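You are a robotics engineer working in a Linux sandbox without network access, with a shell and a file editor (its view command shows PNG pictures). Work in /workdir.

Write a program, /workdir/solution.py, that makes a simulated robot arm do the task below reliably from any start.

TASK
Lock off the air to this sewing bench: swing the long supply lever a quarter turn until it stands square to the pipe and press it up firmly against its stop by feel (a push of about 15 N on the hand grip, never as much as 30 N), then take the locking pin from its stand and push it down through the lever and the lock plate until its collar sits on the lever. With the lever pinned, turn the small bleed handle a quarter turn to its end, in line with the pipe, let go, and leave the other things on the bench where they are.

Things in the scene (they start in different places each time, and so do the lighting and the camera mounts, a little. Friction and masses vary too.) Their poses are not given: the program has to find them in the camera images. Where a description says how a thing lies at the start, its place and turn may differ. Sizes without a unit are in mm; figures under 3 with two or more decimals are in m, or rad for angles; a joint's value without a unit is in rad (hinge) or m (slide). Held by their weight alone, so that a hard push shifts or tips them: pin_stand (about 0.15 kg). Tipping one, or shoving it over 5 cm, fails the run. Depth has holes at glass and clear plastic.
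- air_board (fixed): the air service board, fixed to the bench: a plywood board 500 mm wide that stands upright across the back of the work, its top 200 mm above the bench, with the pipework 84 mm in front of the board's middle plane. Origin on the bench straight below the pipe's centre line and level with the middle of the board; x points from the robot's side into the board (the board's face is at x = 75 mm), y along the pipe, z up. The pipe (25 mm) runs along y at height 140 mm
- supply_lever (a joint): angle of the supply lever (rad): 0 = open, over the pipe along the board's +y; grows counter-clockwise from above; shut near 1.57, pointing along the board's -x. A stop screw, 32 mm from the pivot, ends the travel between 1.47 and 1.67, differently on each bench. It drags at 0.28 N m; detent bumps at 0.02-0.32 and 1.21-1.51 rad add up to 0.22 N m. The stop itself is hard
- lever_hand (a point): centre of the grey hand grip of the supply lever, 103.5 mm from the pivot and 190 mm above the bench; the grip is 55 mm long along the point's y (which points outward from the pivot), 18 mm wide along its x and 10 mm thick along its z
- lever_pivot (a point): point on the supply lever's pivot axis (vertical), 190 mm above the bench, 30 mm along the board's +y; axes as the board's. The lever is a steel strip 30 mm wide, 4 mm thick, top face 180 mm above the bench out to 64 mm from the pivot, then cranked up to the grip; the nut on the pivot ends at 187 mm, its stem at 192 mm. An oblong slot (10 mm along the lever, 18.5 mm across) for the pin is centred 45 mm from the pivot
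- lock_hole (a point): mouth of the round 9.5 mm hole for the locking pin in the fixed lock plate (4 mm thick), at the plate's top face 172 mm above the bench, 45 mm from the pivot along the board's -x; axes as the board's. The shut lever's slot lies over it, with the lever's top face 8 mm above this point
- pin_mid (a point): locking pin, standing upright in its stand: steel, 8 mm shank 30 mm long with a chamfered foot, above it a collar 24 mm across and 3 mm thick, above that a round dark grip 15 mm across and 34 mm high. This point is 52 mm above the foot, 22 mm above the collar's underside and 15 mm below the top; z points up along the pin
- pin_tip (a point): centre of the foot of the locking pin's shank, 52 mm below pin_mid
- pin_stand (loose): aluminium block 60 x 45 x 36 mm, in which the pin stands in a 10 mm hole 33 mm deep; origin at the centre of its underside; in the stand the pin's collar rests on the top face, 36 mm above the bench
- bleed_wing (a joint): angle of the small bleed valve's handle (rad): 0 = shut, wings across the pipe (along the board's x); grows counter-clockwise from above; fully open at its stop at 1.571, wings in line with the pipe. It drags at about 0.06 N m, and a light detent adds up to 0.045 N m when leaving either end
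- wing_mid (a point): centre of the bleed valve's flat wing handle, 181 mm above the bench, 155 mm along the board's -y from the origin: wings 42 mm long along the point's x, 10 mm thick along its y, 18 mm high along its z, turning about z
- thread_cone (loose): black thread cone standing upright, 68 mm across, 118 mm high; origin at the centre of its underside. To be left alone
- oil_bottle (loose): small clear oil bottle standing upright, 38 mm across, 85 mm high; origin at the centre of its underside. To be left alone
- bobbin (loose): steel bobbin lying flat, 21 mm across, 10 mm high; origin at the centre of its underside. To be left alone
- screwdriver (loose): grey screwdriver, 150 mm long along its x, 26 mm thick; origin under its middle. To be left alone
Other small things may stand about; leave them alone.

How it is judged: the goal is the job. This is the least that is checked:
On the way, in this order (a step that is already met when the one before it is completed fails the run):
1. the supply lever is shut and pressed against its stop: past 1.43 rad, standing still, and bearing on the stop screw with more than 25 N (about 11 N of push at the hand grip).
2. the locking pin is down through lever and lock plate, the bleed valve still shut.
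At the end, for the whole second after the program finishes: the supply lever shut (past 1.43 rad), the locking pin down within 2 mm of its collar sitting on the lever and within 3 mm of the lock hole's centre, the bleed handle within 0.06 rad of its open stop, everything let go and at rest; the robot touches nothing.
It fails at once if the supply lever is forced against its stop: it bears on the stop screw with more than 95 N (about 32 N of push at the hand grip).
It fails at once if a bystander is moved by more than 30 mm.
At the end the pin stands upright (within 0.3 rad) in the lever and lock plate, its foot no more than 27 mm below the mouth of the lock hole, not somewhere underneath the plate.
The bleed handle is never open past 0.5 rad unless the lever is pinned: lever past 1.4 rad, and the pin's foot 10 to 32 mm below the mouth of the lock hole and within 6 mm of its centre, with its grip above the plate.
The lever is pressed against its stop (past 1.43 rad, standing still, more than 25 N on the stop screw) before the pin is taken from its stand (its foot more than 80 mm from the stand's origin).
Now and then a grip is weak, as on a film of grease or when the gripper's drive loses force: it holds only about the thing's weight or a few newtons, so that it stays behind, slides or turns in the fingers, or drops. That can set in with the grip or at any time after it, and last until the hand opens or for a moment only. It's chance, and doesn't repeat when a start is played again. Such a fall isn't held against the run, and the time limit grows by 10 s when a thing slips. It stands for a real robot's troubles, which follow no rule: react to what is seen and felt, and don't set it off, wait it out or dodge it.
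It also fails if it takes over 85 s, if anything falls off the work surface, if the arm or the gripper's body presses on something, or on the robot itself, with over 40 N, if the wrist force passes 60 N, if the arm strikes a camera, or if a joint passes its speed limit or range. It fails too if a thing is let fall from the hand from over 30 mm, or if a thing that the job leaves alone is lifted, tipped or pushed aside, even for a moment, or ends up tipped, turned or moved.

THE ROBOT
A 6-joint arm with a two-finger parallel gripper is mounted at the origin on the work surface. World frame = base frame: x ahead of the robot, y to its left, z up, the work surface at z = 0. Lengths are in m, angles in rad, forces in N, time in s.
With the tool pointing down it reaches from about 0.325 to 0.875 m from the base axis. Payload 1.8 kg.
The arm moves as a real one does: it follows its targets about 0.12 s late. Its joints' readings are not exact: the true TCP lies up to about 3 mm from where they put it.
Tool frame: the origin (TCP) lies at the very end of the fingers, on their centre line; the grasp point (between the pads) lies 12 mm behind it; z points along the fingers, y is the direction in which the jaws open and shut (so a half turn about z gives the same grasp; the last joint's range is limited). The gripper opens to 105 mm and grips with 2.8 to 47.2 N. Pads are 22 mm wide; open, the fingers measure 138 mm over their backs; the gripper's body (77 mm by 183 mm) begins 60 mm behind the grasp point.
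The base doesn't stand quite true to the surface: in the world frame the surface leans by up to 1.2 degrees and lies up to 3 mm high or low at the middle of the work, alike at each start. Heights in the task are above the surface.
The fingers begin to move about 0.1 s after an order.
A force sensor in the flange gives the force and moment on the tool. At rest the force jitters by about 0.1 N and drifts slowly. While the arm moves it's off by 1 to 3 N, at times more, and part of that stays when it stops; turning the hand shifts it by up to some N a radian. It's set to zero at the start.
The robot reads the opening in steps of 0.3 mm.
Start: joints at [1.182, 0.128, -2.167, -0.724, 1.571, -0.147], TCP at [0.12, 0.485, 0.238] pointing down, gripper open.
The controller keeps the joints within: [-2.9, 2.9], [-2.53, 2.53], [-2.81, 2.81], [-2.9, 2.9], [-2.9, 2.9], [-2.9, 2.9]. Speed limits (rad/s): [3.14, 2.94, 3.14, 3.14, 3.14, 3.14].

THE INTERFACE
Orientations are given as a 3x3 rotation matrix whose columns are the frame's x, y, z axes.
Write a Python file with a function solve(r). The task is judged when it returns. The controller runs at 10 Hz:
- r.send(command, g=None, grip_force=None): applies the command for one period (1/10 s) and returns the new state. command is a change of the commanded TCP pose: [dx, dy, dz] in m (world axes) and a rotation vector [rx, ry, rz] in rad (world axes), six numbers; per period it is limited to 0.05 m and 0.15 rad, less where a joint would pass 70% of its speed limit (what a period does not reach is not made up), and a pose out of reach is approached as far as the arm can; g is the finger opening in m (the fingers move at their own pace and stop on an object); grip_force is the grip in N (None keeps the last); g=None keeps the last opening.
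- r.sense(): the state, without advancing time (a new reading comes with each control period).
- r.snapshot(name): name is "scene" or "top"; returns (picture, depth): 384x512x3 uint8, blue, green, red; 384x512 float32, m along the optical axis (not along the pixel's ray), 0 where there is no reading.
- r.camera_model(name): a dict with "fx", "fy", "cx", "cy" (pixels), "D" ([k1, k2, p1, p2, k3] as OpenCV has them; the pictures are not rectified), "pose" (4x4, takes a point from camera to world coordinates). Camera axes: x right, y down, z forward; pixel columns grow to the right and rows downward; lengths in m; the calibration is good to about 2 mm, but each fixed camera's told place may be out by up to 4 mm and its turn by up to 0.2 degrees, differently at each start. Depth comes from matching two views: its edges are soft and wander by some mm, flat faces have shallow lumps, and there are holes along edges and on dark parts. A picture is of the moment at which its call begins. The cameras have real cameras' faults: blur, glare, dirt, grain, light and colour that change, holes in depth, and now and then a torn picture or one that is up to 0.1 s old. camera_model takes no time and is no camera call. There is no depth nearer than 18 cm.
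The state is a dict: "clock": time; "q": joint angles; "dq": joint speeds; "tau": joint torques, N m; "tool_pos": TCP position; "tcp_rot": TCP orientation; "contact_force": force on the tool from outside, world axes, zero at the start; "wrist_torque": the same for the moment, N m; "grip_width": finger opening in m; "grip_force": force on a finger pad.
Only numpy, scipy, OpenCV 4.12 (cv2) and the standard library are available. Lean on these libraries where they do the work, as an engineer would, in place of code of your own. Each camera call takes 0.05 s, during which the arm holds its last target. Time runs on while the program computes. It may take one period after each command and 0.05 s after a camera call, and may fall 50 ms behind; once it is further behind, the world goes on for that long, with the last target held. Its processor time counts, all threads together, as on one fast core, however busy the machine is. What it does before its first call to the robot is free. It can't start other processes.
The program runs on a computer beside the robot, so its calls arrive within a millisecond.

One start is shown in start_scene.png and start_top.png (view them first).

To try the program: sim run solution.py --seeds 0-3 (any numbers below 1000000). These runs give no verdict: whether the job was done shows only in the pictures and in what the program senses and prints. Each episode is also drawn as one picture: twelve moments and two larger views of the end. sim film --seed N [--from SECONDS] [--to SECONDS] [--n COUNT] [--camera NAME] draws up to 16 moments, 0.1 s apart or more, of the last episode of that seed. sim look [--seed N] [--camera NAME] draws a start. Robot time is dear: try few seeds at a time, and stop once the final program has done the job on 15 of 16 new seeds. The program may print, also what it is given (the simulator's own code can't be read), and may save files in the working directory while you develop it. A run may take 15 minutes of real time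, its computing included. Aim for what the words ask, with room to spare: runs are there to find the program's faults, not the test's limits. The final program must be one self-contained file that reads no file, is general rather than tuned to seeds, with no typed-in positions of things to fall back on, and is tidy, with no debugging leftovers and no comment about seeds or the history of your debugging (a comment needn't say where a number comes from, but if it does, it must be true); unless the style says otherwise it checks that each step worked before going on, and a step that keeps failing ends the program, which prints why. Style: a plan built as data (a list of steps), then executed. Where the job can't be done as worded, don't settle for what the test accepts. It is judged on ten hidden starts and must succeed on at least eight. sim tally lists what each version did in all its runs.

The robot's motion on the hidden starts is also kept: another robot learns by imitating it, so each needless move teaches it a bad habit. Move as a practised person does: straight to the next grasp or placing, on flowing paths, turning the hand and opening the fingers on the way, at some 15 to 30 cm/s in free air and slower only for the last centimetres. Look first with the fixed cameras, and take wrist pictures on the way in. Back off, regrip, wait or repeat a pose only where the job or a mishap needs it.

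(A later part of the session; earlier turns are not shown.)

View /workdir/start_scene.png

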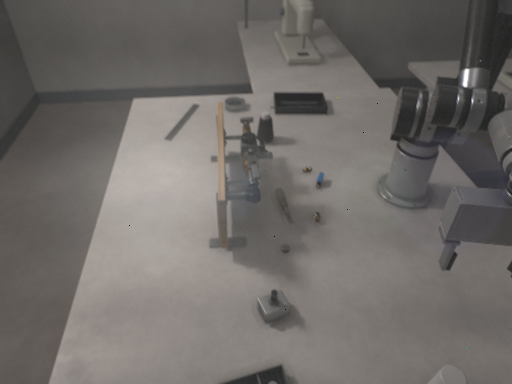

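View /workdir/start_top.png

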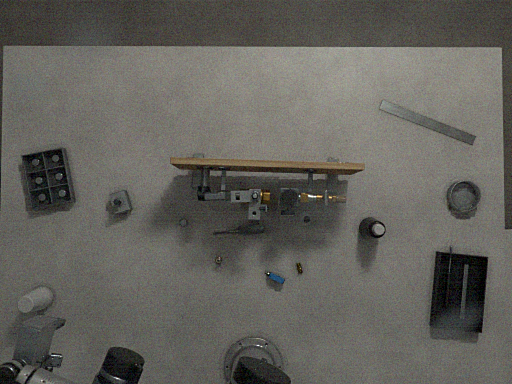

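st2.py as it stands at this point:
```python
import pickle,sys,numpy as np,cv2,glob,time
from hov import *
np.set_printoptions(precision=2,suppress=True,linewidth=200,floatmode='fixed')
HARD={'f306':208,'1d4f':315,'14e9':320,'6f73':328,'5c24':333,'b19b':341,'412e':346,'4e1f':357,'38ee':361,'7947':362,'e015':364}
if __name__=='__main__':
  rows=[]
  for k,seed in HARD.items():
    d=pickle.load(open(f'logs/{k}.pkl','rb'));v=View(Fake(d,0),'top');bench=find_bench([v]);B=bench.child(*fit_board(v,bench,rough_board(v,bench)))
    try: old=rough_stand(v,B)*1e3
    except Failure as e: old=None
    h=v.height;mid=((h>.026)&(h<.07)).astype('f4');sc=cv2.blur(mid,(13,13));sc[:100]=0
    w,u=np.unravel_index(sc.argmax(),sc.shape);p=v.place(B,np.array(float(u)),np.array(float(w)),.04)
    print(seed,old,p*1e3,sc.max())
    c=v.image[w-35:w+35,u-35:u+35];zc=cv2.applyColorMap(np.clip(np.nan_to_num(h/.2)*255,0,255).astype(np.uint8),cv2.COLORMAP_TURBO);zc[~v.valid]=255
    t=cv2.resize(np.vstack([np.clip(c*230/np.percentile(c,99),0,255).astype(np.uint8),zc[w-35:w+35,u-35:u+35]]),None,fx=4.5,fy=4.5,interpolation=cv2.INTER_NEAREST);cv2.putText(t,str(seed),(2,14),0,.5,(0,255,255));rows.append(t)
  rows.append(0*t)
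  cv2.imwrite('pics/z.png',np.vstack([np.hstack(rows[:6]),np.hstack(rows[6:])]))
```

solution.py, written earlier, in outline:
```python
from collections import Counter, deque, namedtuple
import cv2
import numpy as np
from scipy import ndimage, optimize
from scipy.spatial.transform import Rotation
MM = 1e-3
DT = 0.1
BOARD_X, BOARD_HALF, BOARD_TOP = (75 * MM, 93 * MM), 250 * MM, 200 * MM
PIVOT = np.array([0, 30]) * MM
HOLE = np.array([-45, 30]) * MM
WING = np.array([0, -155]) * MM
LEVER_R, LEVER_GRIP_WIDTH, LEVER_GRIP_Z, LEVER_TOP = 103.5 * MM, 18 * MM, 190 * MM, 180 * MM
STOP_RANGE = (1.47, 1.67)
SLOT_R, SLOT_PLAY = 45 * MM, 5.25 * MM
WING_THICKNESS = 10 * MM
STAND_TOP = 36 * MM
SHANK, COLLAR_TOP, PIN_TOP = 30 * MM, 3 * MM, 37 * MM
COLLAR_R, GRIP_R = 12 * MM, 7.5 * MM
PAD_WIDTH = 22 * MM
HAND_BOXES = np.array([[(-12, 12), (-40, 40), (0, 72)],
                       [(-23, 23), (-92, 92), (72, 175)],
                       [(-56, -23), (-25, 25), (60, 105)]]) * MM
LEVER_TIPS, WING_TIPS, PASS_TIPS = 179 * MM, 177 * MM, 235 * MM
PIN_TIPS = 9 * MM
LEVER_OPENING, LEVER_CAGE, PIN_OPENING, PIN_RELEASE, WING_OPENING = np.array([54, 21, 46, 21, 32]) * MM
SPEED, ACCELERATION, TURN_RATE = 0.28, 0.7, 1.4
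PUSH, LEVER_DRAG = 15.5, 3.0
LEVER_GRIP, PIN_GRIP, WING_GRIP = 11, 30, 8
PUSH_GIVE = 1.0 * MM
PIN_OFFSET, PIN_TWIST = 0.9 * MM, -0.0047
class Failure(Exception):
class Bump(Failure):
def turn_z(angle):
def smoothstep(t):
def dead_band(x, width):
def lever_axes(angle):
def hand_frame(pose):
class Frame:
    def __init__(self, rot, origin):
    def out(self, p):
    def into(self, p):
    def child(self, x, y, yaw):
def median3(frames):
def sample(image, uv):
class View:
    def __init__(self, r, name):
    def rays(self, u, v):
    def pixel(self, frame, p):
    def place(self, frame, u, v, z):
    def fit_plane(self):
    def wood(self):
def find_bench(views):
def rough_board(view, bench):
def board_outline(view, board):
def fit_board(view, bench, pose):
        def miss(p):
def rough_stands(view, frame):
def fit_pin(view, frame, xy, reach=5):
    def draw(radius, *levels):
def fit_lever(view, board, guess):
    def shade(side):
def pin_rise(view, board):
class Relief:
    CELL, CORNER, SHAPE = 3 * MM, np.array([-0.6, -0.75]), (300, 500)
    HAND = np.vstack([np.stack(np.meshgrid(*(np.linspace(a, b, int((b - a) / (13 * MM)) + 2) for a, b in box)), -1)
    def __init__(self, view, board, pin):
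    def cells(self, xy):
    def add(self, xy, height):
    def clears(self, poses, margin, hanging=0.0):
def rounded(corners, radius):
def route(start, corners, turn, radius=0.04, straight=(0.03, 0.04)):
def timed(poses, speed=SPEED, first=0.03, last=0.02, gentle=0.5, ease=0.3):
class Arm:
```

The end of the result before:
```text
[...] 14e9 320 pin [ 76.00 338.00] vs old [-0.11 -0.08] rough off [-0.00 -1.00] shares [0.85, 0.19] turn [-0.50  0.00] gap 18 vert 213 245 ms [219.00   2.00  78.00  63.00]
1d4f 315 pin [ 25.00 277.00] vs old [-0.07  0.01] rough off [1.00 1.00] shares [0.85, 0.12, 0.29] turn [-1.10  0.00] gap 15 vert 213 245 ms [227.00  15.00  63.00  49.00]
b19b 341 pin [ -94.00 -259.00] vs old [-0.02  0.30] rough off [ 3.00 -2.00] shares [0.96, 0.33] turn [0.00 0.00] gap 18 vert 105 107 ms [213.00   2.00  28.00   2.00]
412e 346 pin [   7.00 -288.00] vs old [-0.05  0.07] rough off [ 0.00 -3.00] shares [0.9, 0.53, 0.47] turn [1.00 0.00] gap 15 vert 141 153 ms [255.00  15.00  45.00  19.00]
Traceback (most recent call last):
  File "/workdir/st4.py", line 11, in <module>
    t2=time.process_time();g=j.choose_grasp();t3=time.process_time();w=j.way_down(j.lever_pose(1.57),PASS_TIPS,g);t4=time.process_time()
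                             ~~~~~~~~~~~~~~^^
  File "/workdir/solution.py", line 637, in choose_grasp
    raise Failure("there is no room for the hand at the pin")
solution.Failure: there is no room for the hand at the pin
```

```bash
cd /workdir && cat > st5.py <<'EOF'
from st2 import *
import solution as S
from st4h import F
d=pickle.load(open('logs/4e1f.pkl','rb'))
for half in (40,36.5,33):
    B=HAND_BOXES.copy();B[0,1]=[-half*MM,half*MM]
    Relief.HAND=np.vstack([np.stack(np.meshgrid(*(np.linspace(a, b, int((b - a) / (13 * MM)) + 2) for a, b in box)), -1).reshape(-1, 3) for box in B])
    j=Job(F(d,0));j.look();print(j.pin*1e3)
    for lean in (0,.2,.3,.4,.5,.6,.7):
        print(half,lean,[max([-1]+[m for m in range(0,20,3) if j.relief.clears(np.array([[*j.pin,.045,y/10,lean]]),m*MM)[0]]) for y in range(-8,9)])
# distractors
for f in sorted(glob.glob('logs/*.pkl')):
    d=pickle.load(open(f,'rb'));j=Job(F(d,0));j.look();top=View(Fake(d,0),'top');o=[]
    for p in rough_stands(top,j.top_board):
        u,v=np.round(top.pixel(j.top_board,[*p,.041])).astype(int);h=top.height[v-8:v+9,u-8:u+9]
        o.append('(%d,%d) sh %.2f mid %.0f p90 %.0f p10 %.0f'%(u,v,fit_pin(top,j.top_board,p)[1],np.nanmean(h[6:11,6:11])*1e3,*np.nanpercentile(h,[90,10])*1e3))
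    print(f[5:9],' | '.join(o))
EOF
head -4 st4.py > st4h.py; OMP_NUM_THREADS=1 OPENBLAS_NUM_THREADS=1 python3 st5.py
```

```text
[ -40.66 -120.38]
40 0 [-1, -1, -1, -1, -1, -1, -1, -1, -1, -1, -1, -1, -1, -1, -1, -1, -1]
40 0.2 [-1, -1, -1, -1, -1, -1, -1, -1, -1, -1, -1, -1, -1, -1, -1, -1, -1]
40 0.3 [-1, -1, -1, -1, -1, -1, -1, -1, -1, -1, 0, -1, -1, -1, -1, -1, -1]
40 0.4 [-1, -1, -1, -1, -1, -1, -1, -1, -1, 3, 0, 0, -1, -1, -1, -1, -1]
40 0.5 [-1, -1, -1, -1, -1, -1, -1, 0, 0, 3, 0, 0, 0, -1, -1, -1, -1]
40 0.6 [-1, -1, -1, -1, -1, -1, 0, 0, 0, 3, 0, -1, 0, -1, -1, -1, -1]
40 0.7 [-1, -1, -1, -1, -1, 0, 0, 0, 0, 0, 0, -1, 0, -1, -1, -1, -1]
[ -40.66 -120.38]
36.5 0 [-1, -1, -1, -1, -1, -1, -1, -1, -1, -1, -1, -1, -1, -1, -1, -1, -1]
36.5 0.2 [-1, -1, -1, -1, -1, -1, -1, -1, -1, -1, -1, -1, -1, -1, -1, -1, -1]
36.5 0.3 [-1, -1, -1, -1, -1, -1, -1, -1, -1, -1, 0, -1, -1, -1, -1, -1, -1]
36.5 0.4 [-1, -1, -1, -1, -1, -1, -1, -1, -1, 3, 3, 0, -1, -1, -1, -1, -1]
36.5 0.5 [-1, -1, -1, -1, -1, -1, -1, 0, 3, 6, 3, 3, 3, -1, -1, -1, -1]
36.5 0.6 [-1, -1, -1, -1, -1, -1, 0, 3, 3, 3, 3, 3, 3, 0, -1, -1, -1]
36.5 0.7 [-1, -1, -1, -1, -1, 0, 3, 3, 3, 3, 3, 3, 3, 3, -1, -1, -1]
[ -40.66 -120.38]
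33 0 [-1, -1, -1, -1, -1, -1, -1, -1, -1, -1, -1, -1, -1, -1, -1, -1, -1]
33 0.2 [-1, -1, -1, -1, -1, -1, -1, -1, -1, -1, -1, -1, -1, -1, -1, -1, -1]
33 0.3 [-1, -1, -1, -1, -1, -1, -1, -1, -1, -1, 0, -1, -1, -1, -1, -1, -1]
33 0.4 [-1, -1, -1, -1, -1, -1, -1, -1, -1, 3, 6, 0, -1, -1, -1, -1, -1]
33 0.5 [-1, -1, -1, -1, -1, -1, -1, 0, 6, 6, 6, 3, 3, -1, -1, -1, -1]
33 0.6 [-1, -1, -1, -1, -1, -1, 0, 3, 6, 6, 6, 3, 3, 0, -1, -1, -1]
33 0.7 [-1, -1, -1, -1, -1, 0, 6, 6, 6, 6, 6, 3, 6, 3, -1, -1, -1]
07e7 (377,234) sh 0.78 mid 48 p90 48 p10 20 | (50,293) sh 0.38 mid 55 p90 83 p10 15
0b4b (384,237) sh 0.96 mid 48 p90 49 p10 22 | (41,285) sh 0.48 mid 54 p90 82 p10 15
0d1b (361,241) sh 0.94 mid 51 p90 50 p10 25 | (53,292) sh 0.32 mid 58 p90 79 p10 12
0eea (160,196) sh 0.94 mid 41 p90 42 p10 13 | (44,298) sh 0.16 mid 57 p90 84 p10 12
138a (399,244) sh 0.80 mid 48 p90 53 p10 23 | (39,303) sh 0.00 mid 56 p90 76 p10 14 | (369,298) sh 0.38 mid 33 p90 35 p10 10
14e9 (169,176) sh 0.85 mid 50 p90 48 p10 16 | (48,302) sh 0.19 mid 55 p90 85 p10 10
1d4f (120,204) sh 0.85 mid 49 p90 48 p10 17 | (51,305) sh 0.12 mid 53 p90 79 p10 15 | (362,225) sh 0.29 mid 62 p90 92 p10 7
38ee (336,178) sh 0.79 mid 52 p90 51 p10 22 | (43,312) sh 0.28 mid 52 p90 81 p10 17
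412e (345,196) sh 0.90 mid 54 p90 53 p10 28 | (46,288) sh 0.53 mid 53 p90 86 p10 15 | (360,298) sh 0.47 mid 34 p90 35 p10 5
41a1 (143,200) sh 0.96 mid 52 p90 49 p10 19 | (40,300) sh 0.21 mid 50 p90 76 p10 15 | (348,230) sh 0.43 mid 58 p90 92 p10 4
4e1f (338,201) sh 0.93 mid 55 p90 57 p10 30 | (41,297) sh 0.30 mid 56 p90 83 p10 14
5c24 (159,187) sh 0.94 mid 46 p90 44 p10 19 | (52,296) sh 0.23 mid 54 p90 77 p10 19 | (374,222) sh 0.41 mid 57 p90 87 p10 6
6841 (370,221) sh 0.81 mid 52 p90 50 p10 25 | (41,303) sh 0.20 mid 54 p90 84 p10 15
6aed (134,222) sh 0.72 mid 44 p90 45 p10 12 | (47,300) sh 0.57 mid 60 p90 89 p10 10
6e17 (45,309) sh 0.11 mid 57 p90 73 p10 22 | (388,235) sh 0.83 mid 54 p90 50 p10 14
6f73 (187,187) sh 0.94 mid 40 p90 44 p10 17 | (48,294) sh 0.08 mid 52 p90 84 p10 11
6fa5 (379,256) sh 0.87 mid 47 p90 48 p10 19 | (34,294) sh 0.25 mid 59 p90 84 p10 12
74ef (397,202) sh 0.92 mid 42 p90 43 p10 20 | (46,308) sh 0.45 mid 55 p90 83 p10 14
7947 (351,226) sh 0.79 mid 46 p90 49 p10 23 | (40,307) sh 0.00 mid 58 p90 86 p10 16
7af7 (373,192) sh 0.94 mid 47 p90 49 p10 21 | (53,307) sh 0.32 mid 50 p90 79 p10 14
7cdd (138,198) sh 0.84 mid 53 p90 51 p10 22 | (38,306) sh 0.30 mid 53 p90 80 p10 18
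839b (376,207) sh 0.90 mid 50 p90 51 p10 23 | (46,297) sh 0.26 mid 54 p90 79 p10 19
b19b (332,222) sh 0.96 mid 48 p90 45 p10 14 | (49,293) sh 0.33 mid 55 p90 79 p10 17
b839 (164,242) sh 0.91 mid 42 p90 39 p10 13 | (42,296) sh 0.41 mid 51 p90 86 p10 17
bc8d (160,226) sh 0.75 mid 50 p90 47 p10 23 | (40,302) sh 0.58 mid 55 p90 84 p10 16 | (361,213) sh 0.35 mid 55 p90 85 p10 4
c19d (394,206) sh 0.95 mid 41 p90 42 p10 18 | (43,306) sh 0.33 mid 51 p90 86 p10 14 | (348,303) sh 0.28 mid 33 p90 34 p10 4
db3d (128,259) sh 0.94 mid 47 p90 45 p10 18 | (53,305) sh 0.30 mid 52 p90 88 p10 15
e015 (387,187) sh 0.94 mid 44 p90 46 p10 19 | (45,299) sh 0.25 mid 51 p90 75 p10 13
e063 (369,186) sh 0.78 mid 55 p90 53 p10 22 | (40,291) sh 0.03 mid 52 p90 84 p10 16
e76e (348,172) sh 0.80 mid 48 p90 48 p10 20 | (48,290) sh 0.29 mid 53 p90 83 p10 11 | (157,211) sh 0.34 mid 54 p90 89 p10 3
e84f (137,197) sh 0.67 mid 51 p90 49 p10 21 | (38,300) sh 0.44 mid 53 p90 86 p10 15
e949 (136,205) sh 0.80 mid 41 p90 47 p10 16 | (45,306) sh 0.50 mid 54 p90 84 p10 13
f292 (160,220) sh 0.95 mid 52 p90 49 p10 13 | (49,301) sh 0.34 mid 52 p90 86 p10 16
f306 (130,160) sh 0.84 mid 53 p90 55 p10 22 | (34,289) sh 0.38 mid 52 p90 74 p10 17 | (351,202) sh 0.30 mid 57 p90 88 p10 6
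```

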